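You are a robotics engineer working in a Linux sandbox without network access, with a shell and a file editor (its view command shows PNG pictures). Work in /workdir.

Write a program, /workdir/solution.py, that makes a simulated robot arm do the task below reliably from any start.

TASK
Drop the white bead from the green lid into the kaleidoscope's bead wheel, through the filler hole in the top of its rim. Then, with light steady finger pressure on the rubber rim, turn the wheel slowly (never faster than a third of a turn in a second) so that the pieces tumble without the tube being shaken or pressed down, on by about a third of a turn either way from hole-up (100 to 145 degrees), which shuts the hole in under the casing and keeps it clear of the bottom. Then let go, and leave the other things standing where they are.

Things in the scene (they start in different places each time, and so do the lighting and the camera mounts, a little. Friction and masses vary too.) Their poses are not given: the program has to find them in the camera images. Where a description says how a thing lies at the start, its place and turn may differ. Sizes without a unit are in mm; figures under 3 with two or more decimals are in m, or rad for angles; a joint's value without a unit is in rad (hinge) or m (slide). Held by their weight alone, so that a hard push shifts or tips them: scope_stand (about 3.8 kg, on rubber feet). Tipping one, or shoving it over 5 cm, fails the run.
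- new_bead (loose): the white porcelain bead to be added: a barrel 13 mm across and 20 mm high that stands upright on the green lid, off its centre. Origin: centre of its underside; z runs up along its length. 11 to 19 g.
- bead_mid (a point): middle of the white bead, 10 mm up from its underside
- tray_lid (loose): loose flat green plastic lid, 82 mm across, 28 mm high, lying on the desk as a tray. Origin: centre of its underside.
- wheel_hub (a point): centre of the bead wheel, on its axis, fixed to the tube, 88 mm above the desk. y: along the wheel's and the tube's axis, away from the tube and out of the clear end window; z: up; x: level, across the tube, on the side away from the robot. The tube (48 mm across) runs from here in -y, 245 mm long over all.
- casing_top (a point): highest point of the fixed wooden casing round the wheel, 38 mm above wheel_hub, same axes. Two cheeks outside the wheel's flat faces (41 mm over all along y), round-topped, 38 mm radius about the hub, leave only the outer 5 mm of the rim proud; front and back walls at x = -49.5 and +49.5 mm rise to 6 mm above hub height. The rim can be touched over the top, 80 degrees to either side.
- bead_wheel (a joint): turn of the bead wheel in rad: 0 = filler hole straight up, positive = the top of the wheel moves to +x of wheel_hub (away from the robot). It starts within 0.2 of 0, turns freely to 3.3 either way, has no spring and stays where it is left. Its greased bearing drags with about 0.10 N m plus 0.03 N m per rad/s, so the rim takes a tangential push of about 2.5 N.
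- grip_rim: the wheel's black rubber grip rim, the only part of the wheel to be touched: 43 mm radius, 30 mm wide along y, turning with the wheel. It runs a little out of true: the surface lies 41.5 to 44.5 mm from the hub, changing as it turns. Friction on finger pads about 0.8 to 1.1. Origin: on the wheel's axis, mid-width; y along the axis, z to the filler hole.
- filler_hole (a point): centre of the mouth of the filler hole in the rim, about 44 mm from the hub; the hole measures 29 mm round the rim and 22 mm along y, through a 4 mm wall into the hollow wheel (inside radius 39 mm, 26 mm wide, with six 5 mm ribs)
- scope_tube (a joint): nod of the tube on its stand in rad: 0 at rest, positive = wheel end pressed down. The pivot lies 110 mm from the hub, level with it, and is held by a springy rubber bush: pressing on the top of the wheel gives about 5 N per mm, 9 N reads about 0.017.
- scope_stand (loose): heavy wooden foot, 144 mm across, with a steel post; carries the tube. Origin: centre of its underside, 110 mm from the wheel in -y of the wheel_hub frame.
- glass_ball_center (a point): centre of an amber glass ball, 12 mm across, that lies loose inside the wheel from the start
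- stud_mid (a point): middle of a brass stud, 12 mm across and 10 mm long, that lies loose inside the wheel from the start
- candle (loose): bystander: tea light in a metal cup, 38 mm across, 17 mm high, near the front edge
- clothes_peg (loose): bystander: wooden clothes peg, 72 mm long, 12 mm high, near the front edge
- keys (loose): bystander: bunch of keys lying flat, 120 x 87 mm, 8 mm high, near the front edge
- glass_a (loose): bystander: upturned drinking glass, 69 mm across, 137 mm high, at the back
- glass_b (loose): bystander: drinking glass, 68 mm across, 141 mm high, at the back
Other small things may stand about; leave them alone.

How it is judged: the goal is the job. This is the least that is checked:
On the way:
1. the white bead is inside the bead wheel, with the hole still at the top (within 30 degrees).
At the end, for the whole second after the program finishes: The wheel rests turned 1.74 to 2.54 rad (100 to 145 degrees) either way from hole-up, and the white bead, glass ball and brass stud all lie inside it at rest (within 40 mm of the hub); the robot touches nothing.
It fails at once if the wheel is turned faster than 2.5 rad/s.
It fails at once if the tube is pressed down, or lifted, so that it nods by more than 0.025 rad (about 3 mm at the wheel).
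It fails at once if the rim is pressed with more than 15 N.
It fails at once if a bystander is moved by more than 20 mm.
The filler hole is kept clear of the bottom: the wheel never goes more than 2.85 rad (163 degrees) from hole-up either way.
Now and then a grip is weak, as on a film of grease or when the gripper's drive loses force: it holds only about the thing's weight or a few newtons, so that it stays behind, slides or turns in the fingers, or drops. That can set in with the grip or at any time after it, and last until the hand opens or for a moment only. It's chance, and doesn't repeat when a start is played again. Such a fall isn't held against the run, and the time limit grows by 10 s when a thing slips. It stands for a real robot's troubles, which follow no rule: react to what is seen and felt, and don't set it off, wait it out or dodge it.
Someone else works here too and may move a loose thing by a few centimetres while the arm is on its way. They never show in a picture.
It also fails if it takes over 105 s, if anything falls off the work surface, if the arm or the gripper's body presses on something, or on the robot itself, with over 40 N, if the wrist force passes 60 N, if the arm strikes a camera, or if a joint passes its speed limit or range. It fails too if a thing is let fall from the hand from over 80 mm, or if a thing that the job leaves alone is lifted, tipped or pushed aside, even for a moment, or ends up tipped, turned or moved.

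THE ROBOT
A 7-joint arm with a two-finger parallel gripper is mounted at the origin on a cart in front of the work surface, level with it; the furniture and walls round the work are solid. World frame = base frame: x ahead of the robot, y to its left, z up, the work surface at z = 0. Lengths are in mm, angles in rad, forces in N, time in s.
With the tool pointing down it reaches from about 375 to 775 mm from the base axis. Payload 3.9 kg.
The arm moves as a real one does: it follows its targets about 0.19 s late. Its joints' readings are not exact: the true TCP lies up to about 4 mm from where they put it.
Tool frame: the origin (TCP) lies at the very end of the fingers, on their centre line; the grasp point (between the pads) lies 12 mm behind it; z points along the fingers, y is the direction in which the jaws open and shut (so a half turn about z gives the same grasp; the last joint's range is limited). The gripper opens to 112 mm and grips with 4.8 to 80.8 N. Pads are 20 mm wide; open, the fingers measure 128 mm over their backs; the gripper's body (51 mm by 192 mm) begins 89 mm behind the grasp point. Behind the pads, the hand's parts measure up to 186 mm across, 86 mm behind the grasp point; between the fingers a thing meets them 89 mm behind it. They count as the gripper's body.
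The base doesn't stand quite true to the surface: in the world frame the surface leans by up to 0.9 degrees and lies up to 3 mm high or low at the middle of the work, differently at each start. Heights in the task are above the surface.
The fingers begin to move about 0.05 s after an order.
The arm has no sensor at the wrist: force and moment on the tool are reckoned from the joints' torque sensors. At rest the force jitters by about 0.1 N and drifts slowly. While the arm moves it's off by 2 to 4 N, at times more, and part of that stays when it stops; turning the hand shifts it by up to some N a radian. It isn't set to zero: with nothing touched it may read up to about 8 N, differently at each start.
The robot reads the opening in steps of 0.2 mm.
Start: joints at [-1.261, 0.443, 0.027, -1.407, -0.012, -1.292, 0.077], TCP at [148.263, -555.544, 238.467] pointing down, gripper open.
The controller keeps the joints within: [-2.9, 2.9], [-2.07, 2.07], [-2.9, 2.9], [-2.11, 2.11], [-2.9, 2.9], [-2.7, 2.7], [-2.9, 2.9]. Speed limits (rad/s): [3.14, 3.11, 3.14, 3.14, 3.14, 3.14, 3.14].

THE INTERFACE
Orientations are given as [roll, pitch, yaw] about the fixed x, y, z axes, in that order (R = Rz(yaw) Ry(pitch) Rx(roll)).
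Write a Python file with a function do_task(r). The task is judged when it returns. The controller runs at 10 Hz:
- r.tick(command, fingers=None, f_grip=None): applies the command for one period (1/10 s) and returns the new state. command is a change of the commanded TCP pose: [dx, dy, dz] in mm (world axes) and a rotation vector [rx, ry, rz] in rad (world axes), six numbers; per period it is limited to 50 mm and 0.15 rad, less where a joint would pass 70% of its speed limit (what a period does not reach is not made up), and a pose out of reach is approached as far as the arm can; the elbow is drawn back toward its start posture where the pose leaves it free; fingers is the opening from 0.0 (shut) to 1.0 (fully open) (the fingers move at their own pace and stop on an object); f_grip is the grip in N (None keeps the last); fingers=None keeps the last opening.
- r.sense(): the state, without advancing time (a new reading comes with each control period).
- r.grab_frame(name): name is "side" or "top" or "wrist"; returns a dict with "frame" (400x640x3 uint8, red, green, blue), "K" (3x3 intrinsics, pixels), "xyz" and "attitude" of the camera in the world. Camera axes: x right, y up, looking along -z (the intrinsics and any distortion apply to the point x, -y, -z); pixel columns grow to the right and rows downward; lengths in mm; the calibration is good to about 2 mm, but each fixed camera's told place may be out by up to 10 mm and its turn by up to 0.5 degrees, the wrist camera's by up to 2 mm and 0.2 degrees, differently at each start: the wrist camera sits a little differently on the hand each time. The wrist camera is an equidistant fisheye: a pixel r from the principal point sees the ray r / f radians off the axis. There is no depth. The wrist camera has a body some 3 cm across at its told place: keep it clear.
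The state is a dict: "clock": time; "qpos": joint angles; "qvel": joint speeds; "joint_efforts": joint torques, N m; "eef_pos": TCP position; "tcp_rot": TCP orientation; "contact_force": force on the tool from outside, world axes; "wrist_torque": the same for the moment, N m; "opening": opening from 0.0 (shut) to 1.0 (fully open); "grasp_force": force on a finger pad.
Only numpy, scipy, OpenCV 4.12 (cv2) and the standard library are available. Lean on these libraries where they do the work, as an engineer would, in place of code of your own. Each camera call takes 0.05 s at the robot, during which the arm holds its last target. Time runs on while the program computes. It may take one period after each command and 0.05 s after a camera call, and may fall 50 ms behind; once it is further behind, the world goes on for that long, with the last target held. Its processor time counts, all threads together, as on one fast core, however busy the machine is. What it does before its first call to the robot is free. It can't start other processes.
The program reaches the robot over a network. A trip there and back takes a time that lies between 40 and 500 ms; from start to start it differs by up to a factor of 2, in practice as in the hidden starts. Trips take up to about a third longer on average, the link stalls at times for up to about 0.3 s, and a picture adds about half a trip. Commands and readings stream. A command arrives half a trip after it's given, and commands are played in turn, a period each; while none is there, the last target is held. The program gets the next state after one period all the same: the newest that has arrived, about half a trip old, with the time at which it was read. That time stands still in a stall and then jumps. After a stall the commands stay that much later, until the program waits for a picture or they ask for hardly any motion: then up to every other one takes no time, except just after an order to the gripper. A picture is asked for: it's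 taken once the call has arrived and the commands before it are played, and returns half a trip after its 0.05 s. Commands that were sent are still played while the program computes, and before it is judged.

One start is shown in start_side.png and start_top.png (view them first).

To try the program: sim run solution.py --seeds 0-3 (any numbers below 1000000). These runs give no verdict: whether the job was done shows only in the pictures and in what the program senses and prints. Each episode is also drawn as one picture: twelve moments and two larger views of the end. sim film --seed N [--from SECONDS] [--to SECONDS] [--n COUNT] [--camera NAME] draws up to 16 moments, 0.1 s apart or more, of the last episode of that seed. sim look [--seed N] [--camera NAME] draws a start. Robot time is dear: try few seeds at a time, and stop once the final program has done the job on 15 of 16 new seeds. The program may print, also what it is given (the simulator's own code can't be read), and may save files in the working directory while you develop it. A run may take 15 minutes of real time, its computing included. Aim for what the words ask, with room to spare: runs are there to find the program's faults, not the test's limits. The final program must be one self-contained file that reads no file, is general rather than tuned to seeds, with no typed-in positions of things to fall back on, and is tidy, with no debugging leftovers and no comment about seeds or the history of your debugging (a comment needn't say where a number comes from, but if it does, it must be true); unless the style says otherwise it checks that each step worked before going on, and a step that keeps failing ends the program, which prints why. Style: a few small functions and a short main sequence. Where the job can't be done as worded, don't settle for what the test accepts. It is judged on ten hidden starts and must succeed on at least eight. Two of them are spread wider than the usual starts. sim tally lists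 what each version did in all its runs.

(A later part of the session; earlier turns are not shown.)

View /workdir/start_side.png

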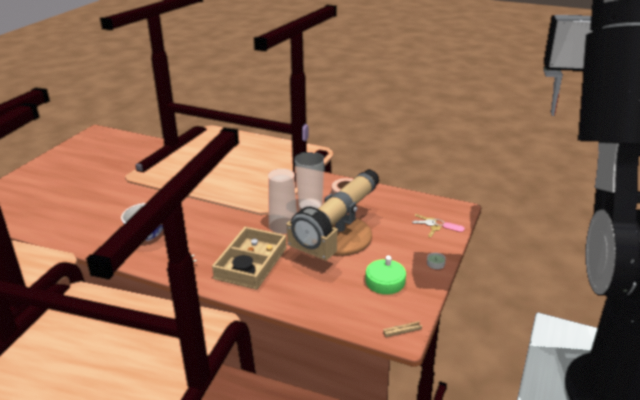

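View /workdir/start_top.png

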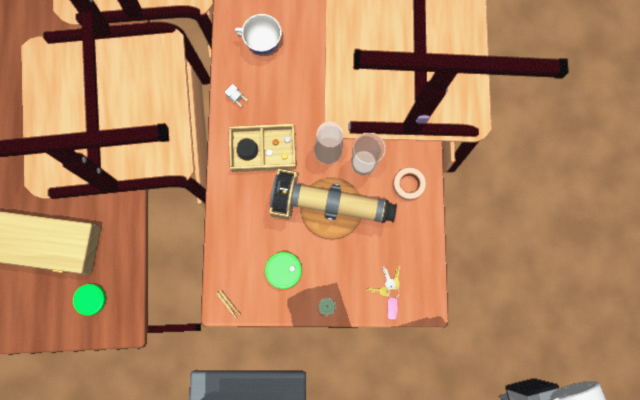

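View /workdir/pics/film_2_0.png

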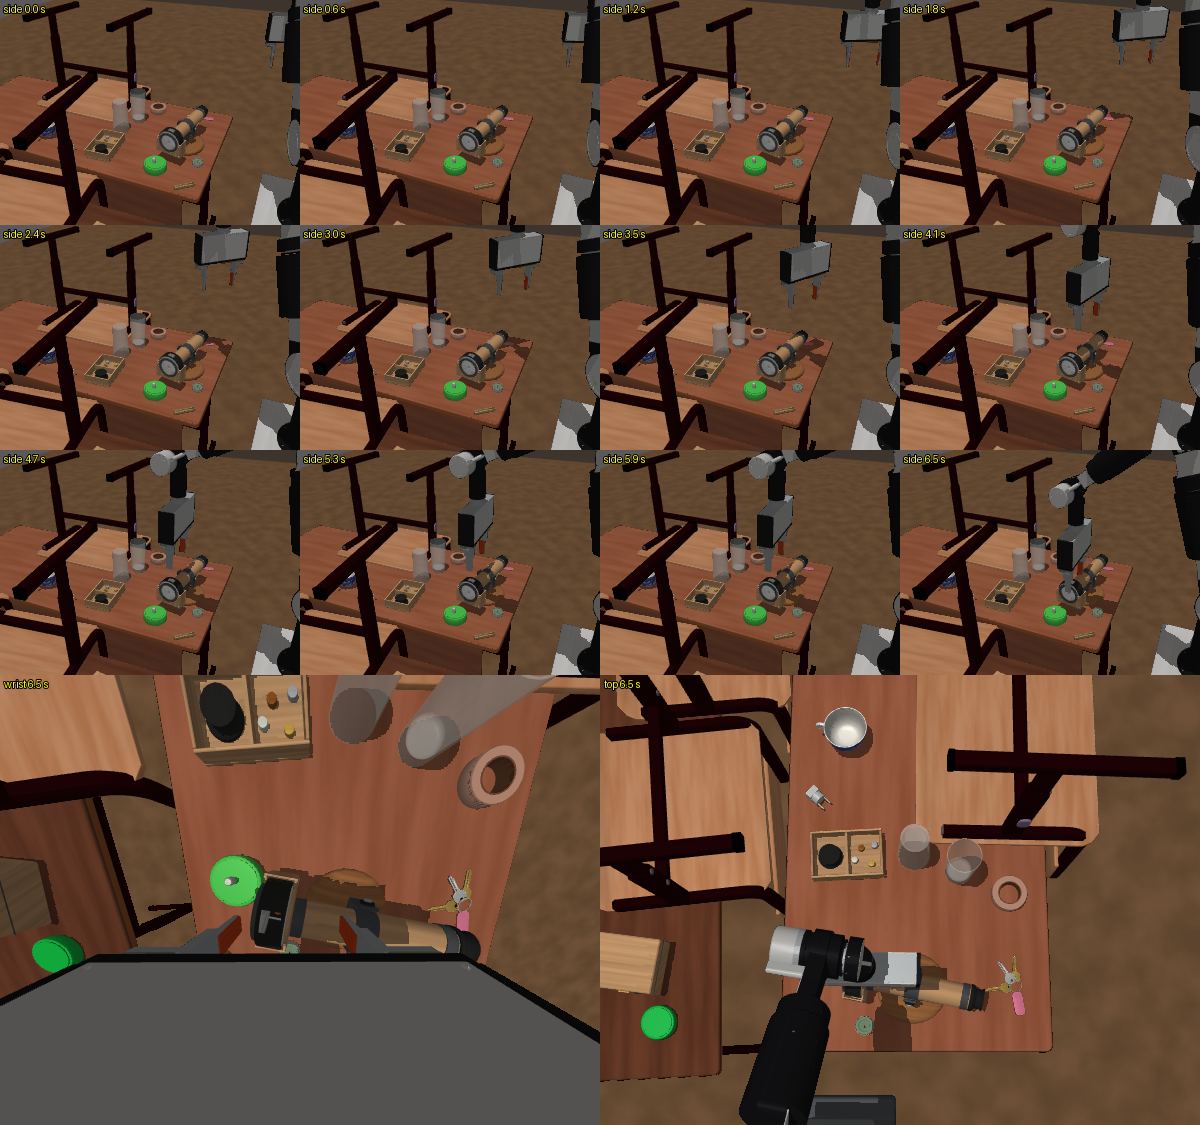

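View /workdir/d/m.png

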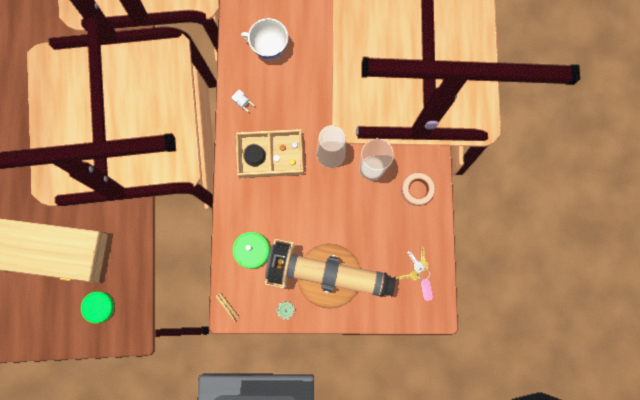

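```bash
cd /workdir; cat lib0.py > p1.py; cat >> p1.py <<'E'
def bp(f,u,v,z):
    K=f['K'];d=Ro.from_euler('xyz',f['attitude']).apply([(u-K[0,2])/K[0,0],-(v-K[1,2])/K[0,0],-1]);return f['xyz']+d*(z-f['xyz'][2])/d[2]
def do_task(r):
    a=A(r); f=r.grab_frame('top'); w=bp(f,279,263,125); print(w,bp(f,251,250,28)); w[2]=0
    a.move([400,-400,280],down(-.8)); a.move(w+[-30,0,200],down(-.15)); a.pic()
    a.move(w+[-60,10,160],fingers=0.0); a.pic()
    a.move(w+[0,0,155]); a.pic(); a.pic('side')
    a.move(w+[30,0,155]); a.pic()
    a.move(w+[0,0,160],down(1.42)); a.pic(); a.pic('side')
    a.move(w+[5,45,160],down(1.42)); a.pic()
    a.move(w+[-5,-45,160],down(1.42)); a.pic()
    a.move(w+[0,0,160],down(-1.72),fingers=13/112); a.pic()
    a.move(w+[5,45,160]); a.pic()
    a.move(w+[0,0,160],down(-.15)); a.pic()
    pickle.dump((a.pics,a.log),open('d/p1.pkl','wb'))
E
sed -i 's/a.move(w+\[0,0,160\],down(-1.72)/a.move(w+[0,0,160],down(0)); a.move(w+[0,0,160],down(-1.72)/' p1.py
sim run p1.py --seeds 0; python3 -c "
import cv2,numpy as np,pickle
P,L=pickle.load(open('d/p1.pkl','rb'))
ims=[p['frame'][...,::-1] for p in P]; ims+= [ims[0]*0]*(12-len(ims))
cv2.imwrite('d/m.png',np.vstack([np.hstack(ims[i*3:i*3+3]) for i in range(4)]))"
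```

View /workdir/d/m.png

```text
seed 0: ran (31.03 s)
  peaks (forces smoothed over 0.04 s; joint_speed as a share of its limit): {'wrist_N': 1.52, 'joint_speed': 0.28}
  printed:
    [ 472.81371229 -108.04884332  125.        ] [508.25081968 -38.51711598  28.        ]
    0 [ 442.81371229 -108.04884332  200.        ] [ 442.11 -108.31  200.35] [-5.1 -1.9 -3.2] [-0.27  0.21  0.14 -1.84 -0.03 -1.09  0.03] 5.75
    1 [412.81371229 -98.04884332 160.        ] [412.35 -98.37 160.56] [-6.1  0.1 -3.1] [-0.19  0.21  0.06 -1.96 -0.01 -0.97  0.02] 7.05
    2 [ 472.81371229 -108.04884332  155.        ] [ 472.86 -109.17  155.9 ] [-5.6 -0.7 -2. ] [-0.17  0.34  0.03 -1.8  -0.02 -1.    0.02] 8.4417
    3 [ 472.81371229 -108.04884332  155.        ] [ 472.83 -108.4   155.6 ] [-5.5 -0.8 -2.1] [-0.16  0.34  0.01 -1.8  -0.01 -1.    0.01] 9.3833
    4 [ 502.81371229 -108.04884332  155.        ] [ 503.46 -106.63  155.59] [-4.8 -0.6 -2.7] [-0.14  0.4   0.01 -1.71 -0.   -1.03  0.02] 10.6417
    5 [ 472.81371229 -108.04884332  160.        ] [ 471.18 -108.28  160.62] [-4.4 -8.6 -2.8] [-0.24  0.32  0.11 -1.81 -0.04 -1.01 -1.53] 14.25
    6 [ 472.81371229 -108.04884332  160.        ] [ 472.84 -108.44  160.65] [ -4.3 -10.   -3.2] [-0.21  0.32  0.08 -1.8  -0.03 -1.01 -1.54] 15.1667
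    7 [477.81371229 -63.04884332 160.        ] [476.8  -63.44 160.09] [-4.2 -8.4 -3.1] [-0.09  0.32  0.05 -1.81 -0.02 -1.01 -1.45] 16.4833
    8 [ 467.81371229 -153.04884332  160.        ] [ 467.68 -154.11  160.67] [-4.2 -9.1 -4. ] [-0.23  0.36 -0.02 -1.76  0.01 -1.02 -1.67] 18.0917
    9 [ 472.81371229 -108.04884332  160.        ] [ 472.12 -108.16  160.7 ] [ 4.5 -0.5 -3.8] [ 0.09  0.41 -0.31 -1.72  0.14 -1.03  1.45] 24.45
    10 [477.81371229 -63.04884332 160.        ] [477.97 -62.41 160.64] [ 2.8  0.8 -1. ] [ 0.12  0.38 -0.23 -1.75  0.1  -1.02  1.58] 25.775
    11 [ 472.81371229 -108.04884332  160.        ] [ 472.9 -108.8  162.3] [-5.8 -0.7 -3.5] [-0.18  0.33  0.04 -1.8  -0.02 -1.01  0.02] 29.5667
seed 0 drawn, picture: /workdir/pics/film_3_0.png
1 run
```

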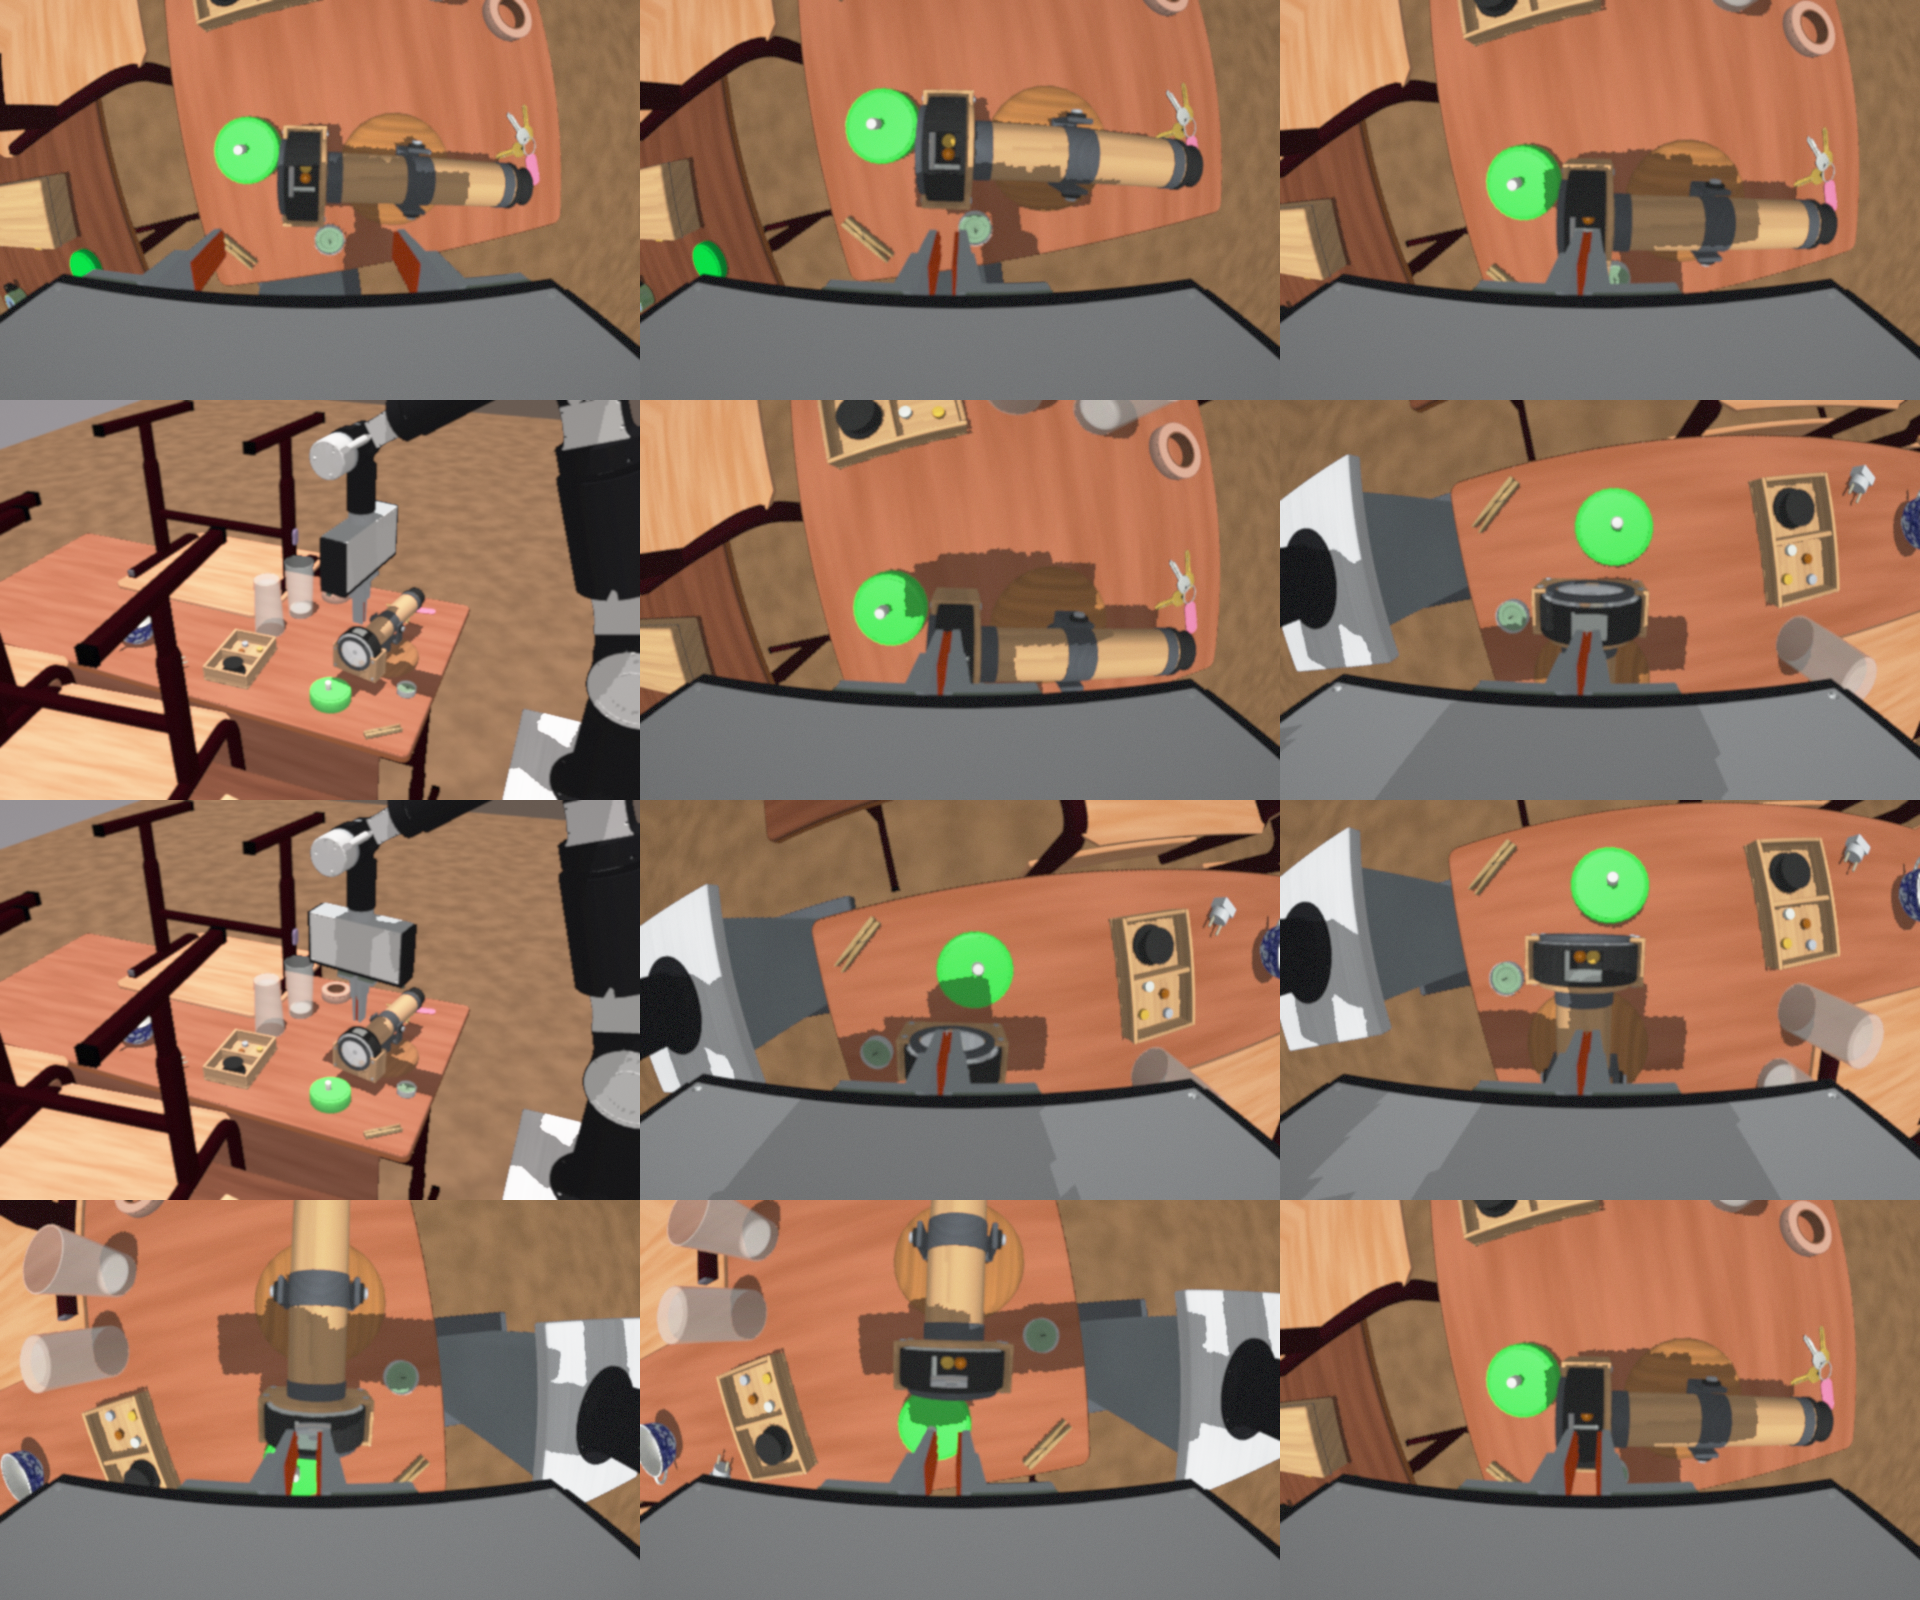

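```bash
cd /workdir; python3 -c "
import cv2,numpy as np,pickle
P,L=pickle.load(open('d/p1.pkl','rb'))
def c(i,u,v,h=80,g=.6):
    im=P[i]['frame'][v-h:v+h,u-h:u+h,::-1]; im=(255*(im/255.)**g).astype('uint8'); return cv2.resize(im,(640,640),interpolation=cv2.INTER_CUBIC)
cv2.imwrite('d/m.png',np.vstack([np.hstack([c(1,305,150),c(8,305,160),c(5,310,215)]),np.hstack([c(10,310,170),c(7,310,240),c(6,360,250,40)])]))
for p in P: print(p['K'][0,0],p['xyz'],p['attitude'],p['st']['tcp_rot'])"
```

View /workdir/d/m.png

```text
309.70691628693146 [ 510.69079327 -129.61194125  391.62286495] [-2.37301905e-01 -7.92104851e-04 -1.72046237e+00] [ 3.14136879e+00 -4.28619466e-04 -1.49921588e-01]
309.70691628693146 [ 482.92284713 -120.11019519  351.39501238] [-2.36741995e-01 -1.30725511e-04 -1.72153997e+00] [ 3.14140948e+00 -9.73680424e-04 -1.50383241e-01]
309.70691628693146 [ 542.32202393 -130.04607073  347.08983523] [-2.35111774e-01 -3.79218388e-04 -1.72181048e+00] [ 3.13937320e+00 -1.92688379e-03 -1.49220904e-01]
613.7243581138731 [136.18087597 821.58719738 796.47297629] [ 1.01936235  0.01361568 -2.73153498] [ 3.14145459e+00 -1.29261044e-03 -1.49956152e-01]
309.70691628693146 [ 572.62157497 -129.09846309  346.63518687] [-2.36118751e-01  1.40982849e-03 -1.72030993e+00] [-3.14042740e+00 -1.53355825e-03 -1.48188147e-01]
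309.70691628693146 [493.49484303 -38.90616614 351.08201303] [-0.23695902  0.00204596 -0.15081481] [-3.14026612e+00 -7.98068687e-04  1.42023573e+00]
613.7243581138731 [136.18087597 821.58719738 796.47297629] [ 1.01936235  0.01361568 -2.73153498] [ 3.14142800e+00 -1.29517912e-03  1.41993528e+00]
309.70691628693146 [499.37730394   6.1263415  350.94806294] [-0.23629623  0.00121288 -0.15178581] [-3.14012840e+00 -1.18102202e-03  1.41859921e+00]
309.70691628693146 [489.5227185  -83.43993167 351.84319337] [-0.23622112 -0.00119829 -0.15036238] [ 3.14126915e+00 -1.38005729e-03  1.41852700e+00]
309.70691628693146 [ 451.78760231 -177.99294807  351.35266658] [-2.36232159e-01 -2.15739777e-03  2.99281558e+00] [ 3.13897745e+00 -8.37061957e-04 -1.72009973e+00]
309.70691628693146 [ 457.03953978 -130.8744061   351.58415299] [-2.36319452e-01 -2.68634805e-04  2.99771544e+00] [ 3.14154522e+00 -1.36605291e-03 -1.71789779e+00]
309.70691628693146 [ 540.91468213 -131.04341125  352.08092127] [-0.23604083 -0.00185485 -1.72148769] [ 3.14074827 -0.00514377 -0.14972126]
```

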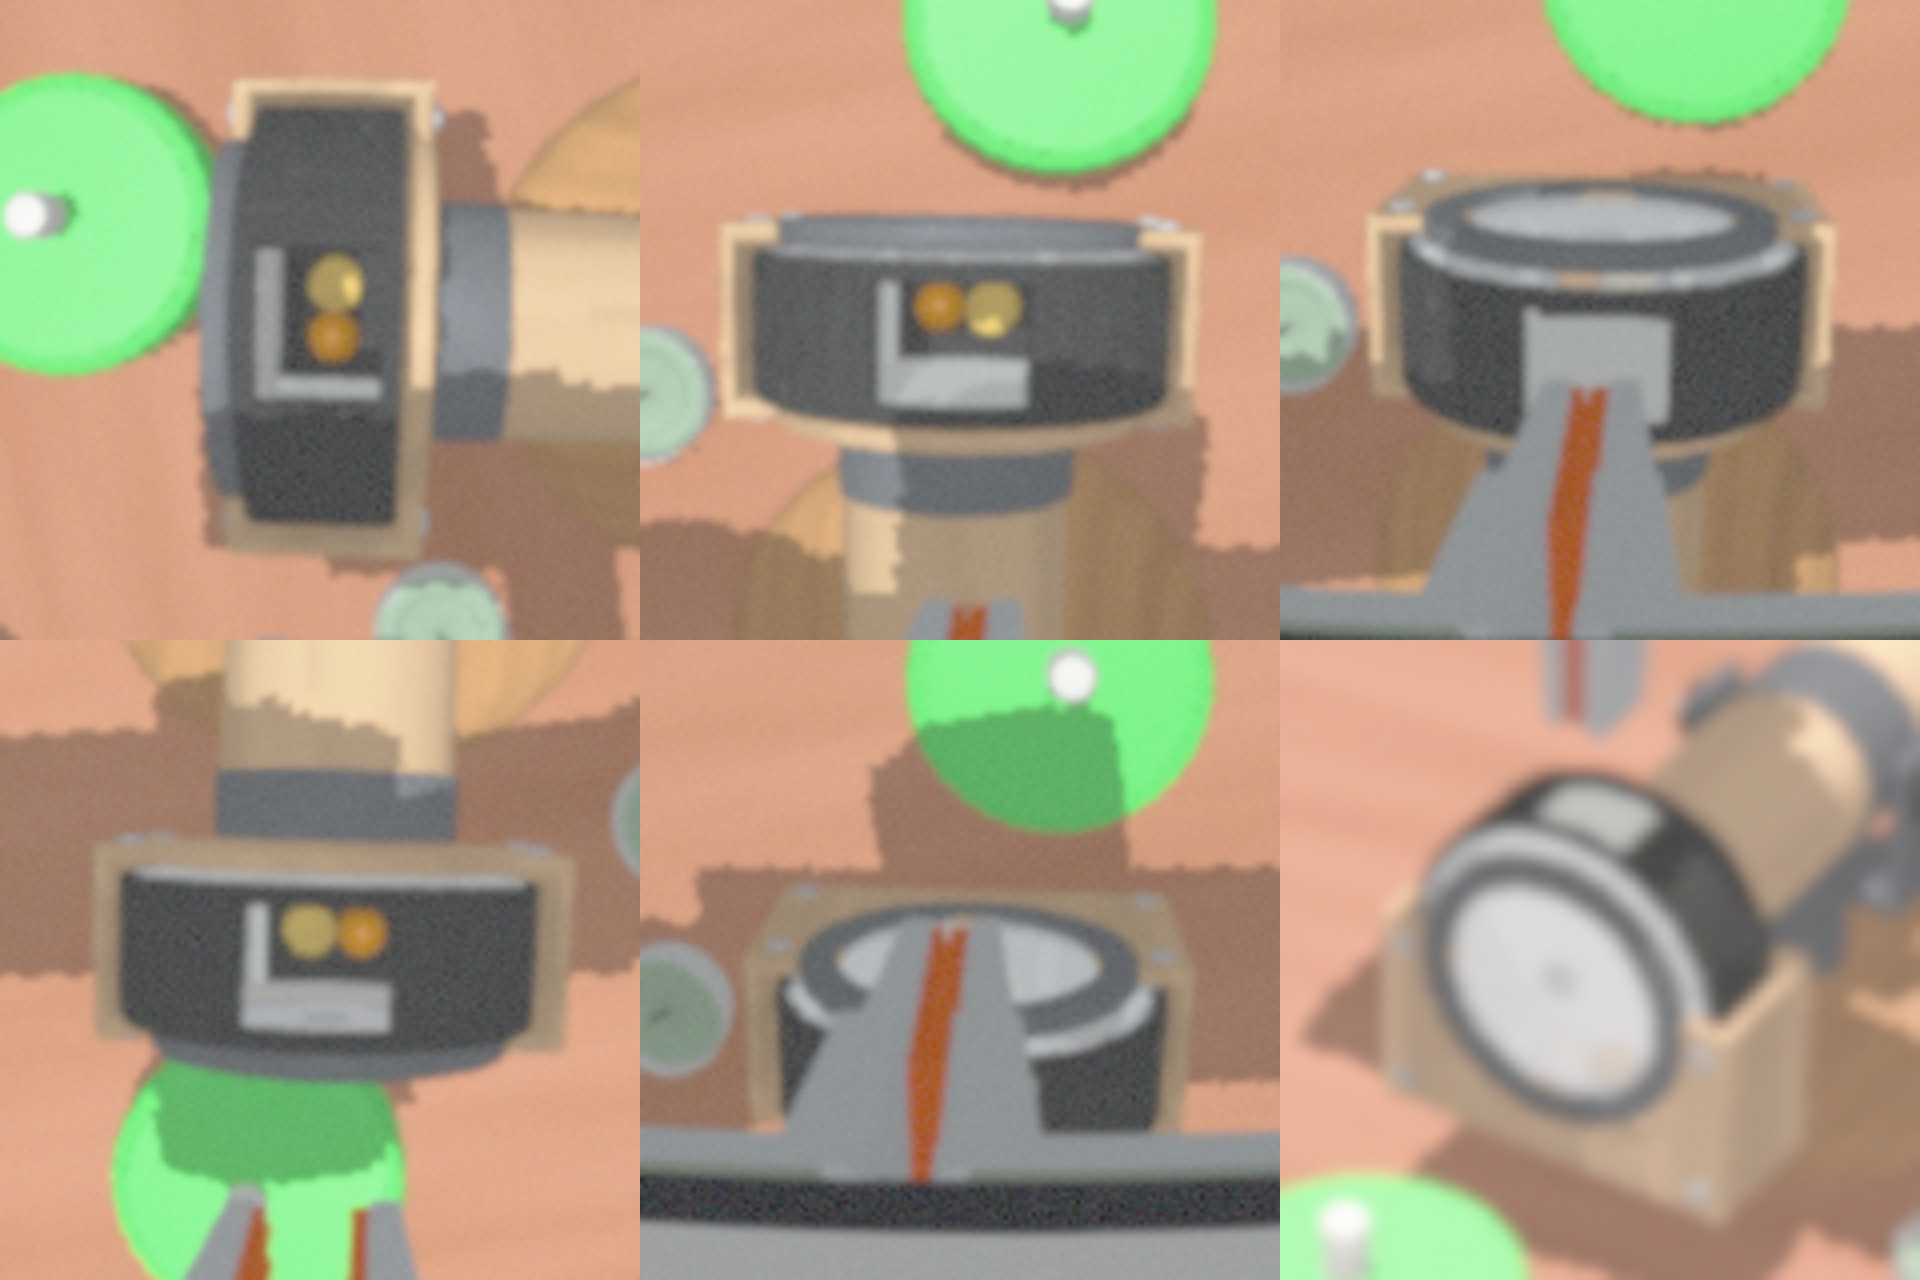

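```bash
cd /workdir; cat > vis.py <<'E'
import numpy as np, cv2
from scipy.spatial.transform import Rotation
from scipy.optimize import least_squares
from scipy.ndimage import map_coordinates
class View:
    def __init__(self, shot, fisheye):
        self.rgb = shot["frame"]; self.xyz=np.array(shot["xyz"],float)
        self.rot = Rotation.from_euler("xyz", shot["attitude"]).as_matrix()
        self.f, self.c, self.fisheye = shot["K"][0][0], np.array(shot["K"])[:2,2], fisheye
    def pixels(self, points):
        p = (points - self.xyz) @ self.rot * [1,-1,-1]
        r = np.hypot(p[...,0],p[...,1])+1e-9
        scale = np.arctan2(r,p[...,2])/r if self.fisheye else 1/p[...,2]
        return self.c + self.f*p[...,:2]*scale[...,None]
    def plan(self, centre, half, step, yaw=0):
        a=np.arange(-half,half+step/2,step); x,y=np.meshgrid(a,a,indexing='ij')
        pts=centre+np.stack([x,y,0*x],-1)@rz(yaw).T
        return cv2.remap(self.rgb,self.pixels(pts).astype(np.float32),None,cv2.INTER_LINEAR),pts
def rz(a): return Rotation.from_euler('z',a).as_matrix()
def arc(a,y,r=43.5):
    a,y=np.broadcast_arrays(a,y); return np.stack([r*np.sin(a),y,r*np.cos(a)],-1)
E
cat > t1.py <<'E'
from vis import *
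import pickle,glob
P,L=pickle.load(open('d/p1.pkl','rb'))
V=[View(p,True) for p in P]
# hand-picked hole corners
pts={5:[(230+244/4,135+316/4),(230+392/4,135+318/4)],10:[(230+245/4,90+(1030-640)/4),(230+390/4,90+(1032-640)/4)],1:[(225+255/4,70+250/4),(225+255/4,70+399/4)]}
sg={5:[(-1,1),(1,1)],10:[(1,1),(-1,1)],1:[(1,1),(-1,1)]}
def res(q):
    o=[]
    for i in pts:
        for p,s in zip(pts[i],sg[i]):
            w=q[:3]+rz(q[3])@arc(q[4]+s[0]*.335,11.*s[1],44)
            o+=list(V[i].pixels(w)-np.array(p)+.5)
    return o
s=least_squares(res,[473,-108,88,-.15,0]);q=s.x;print(q,s.fun.round(1))
out=[]
for i in (0,1,5,8,9,10):
    c=V[i].pixels(q[:3]+[0,0,30]).astype(int);im=V[i].rgb[c[1]-64:c[1]+64,c[0]-64:c[0]+64,::-1]
    im=cv2.resize((255*(im/255.)**.6).astype('uint8'),None,fx=5,fy=5,interpolation=cv2.INTER_CUBIC)
    a=np.linspace(-1.4,1.4,25);h=q[4]+np.linspace(-.335,.335,7);yy=np.linspace(-11,11,6)
    M=np.vstack([arc(a,15.,43),arc(a,-15.,43),arc(h,11.,44),arc(h,-11.,44),arc(h[0],yy,44),arc(h[-1],yy,44),[(x,y,6) for x in(-49.5,49.5) for y in np.linspace(-20.5,20.5,6)]])
    for u in (V[i].pixels(q[:3]+M@rz(q[3]).T)-c+64+.5)*5: cv2.circle(im,tuple(u.astype(int)),2,(0,0,255),-1)
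    out.append(im)
cv2.imwrite('d/m.png',np.vstack([np.hstack(out[:3]),np.hstack(out[3:])]))
o=pickle.load(open(glob.glob('d/start*')[0],'rb'))
cv2.imwrite('d/m2.png',np.hstack([v.plan(q[:3]+[0,0,12],260,.65,q[3])[0][250:550,:,::-1] for v in (V[0],View(o['top'],False))]))
E
python3 t1.py
```

View /workdir/d/m.png

View /workdir/d/m2.png

```text
[ 4.86550632e+02 -1.07579990e+02  1.03913569e+02 -1.69022795e-01
 -3.89651507e-01] [-1.4 -2.7 -1.1  1.7 -2.2  0.6  1.1 -1.9 -1.  -1.1  0.7 -0.2]
```

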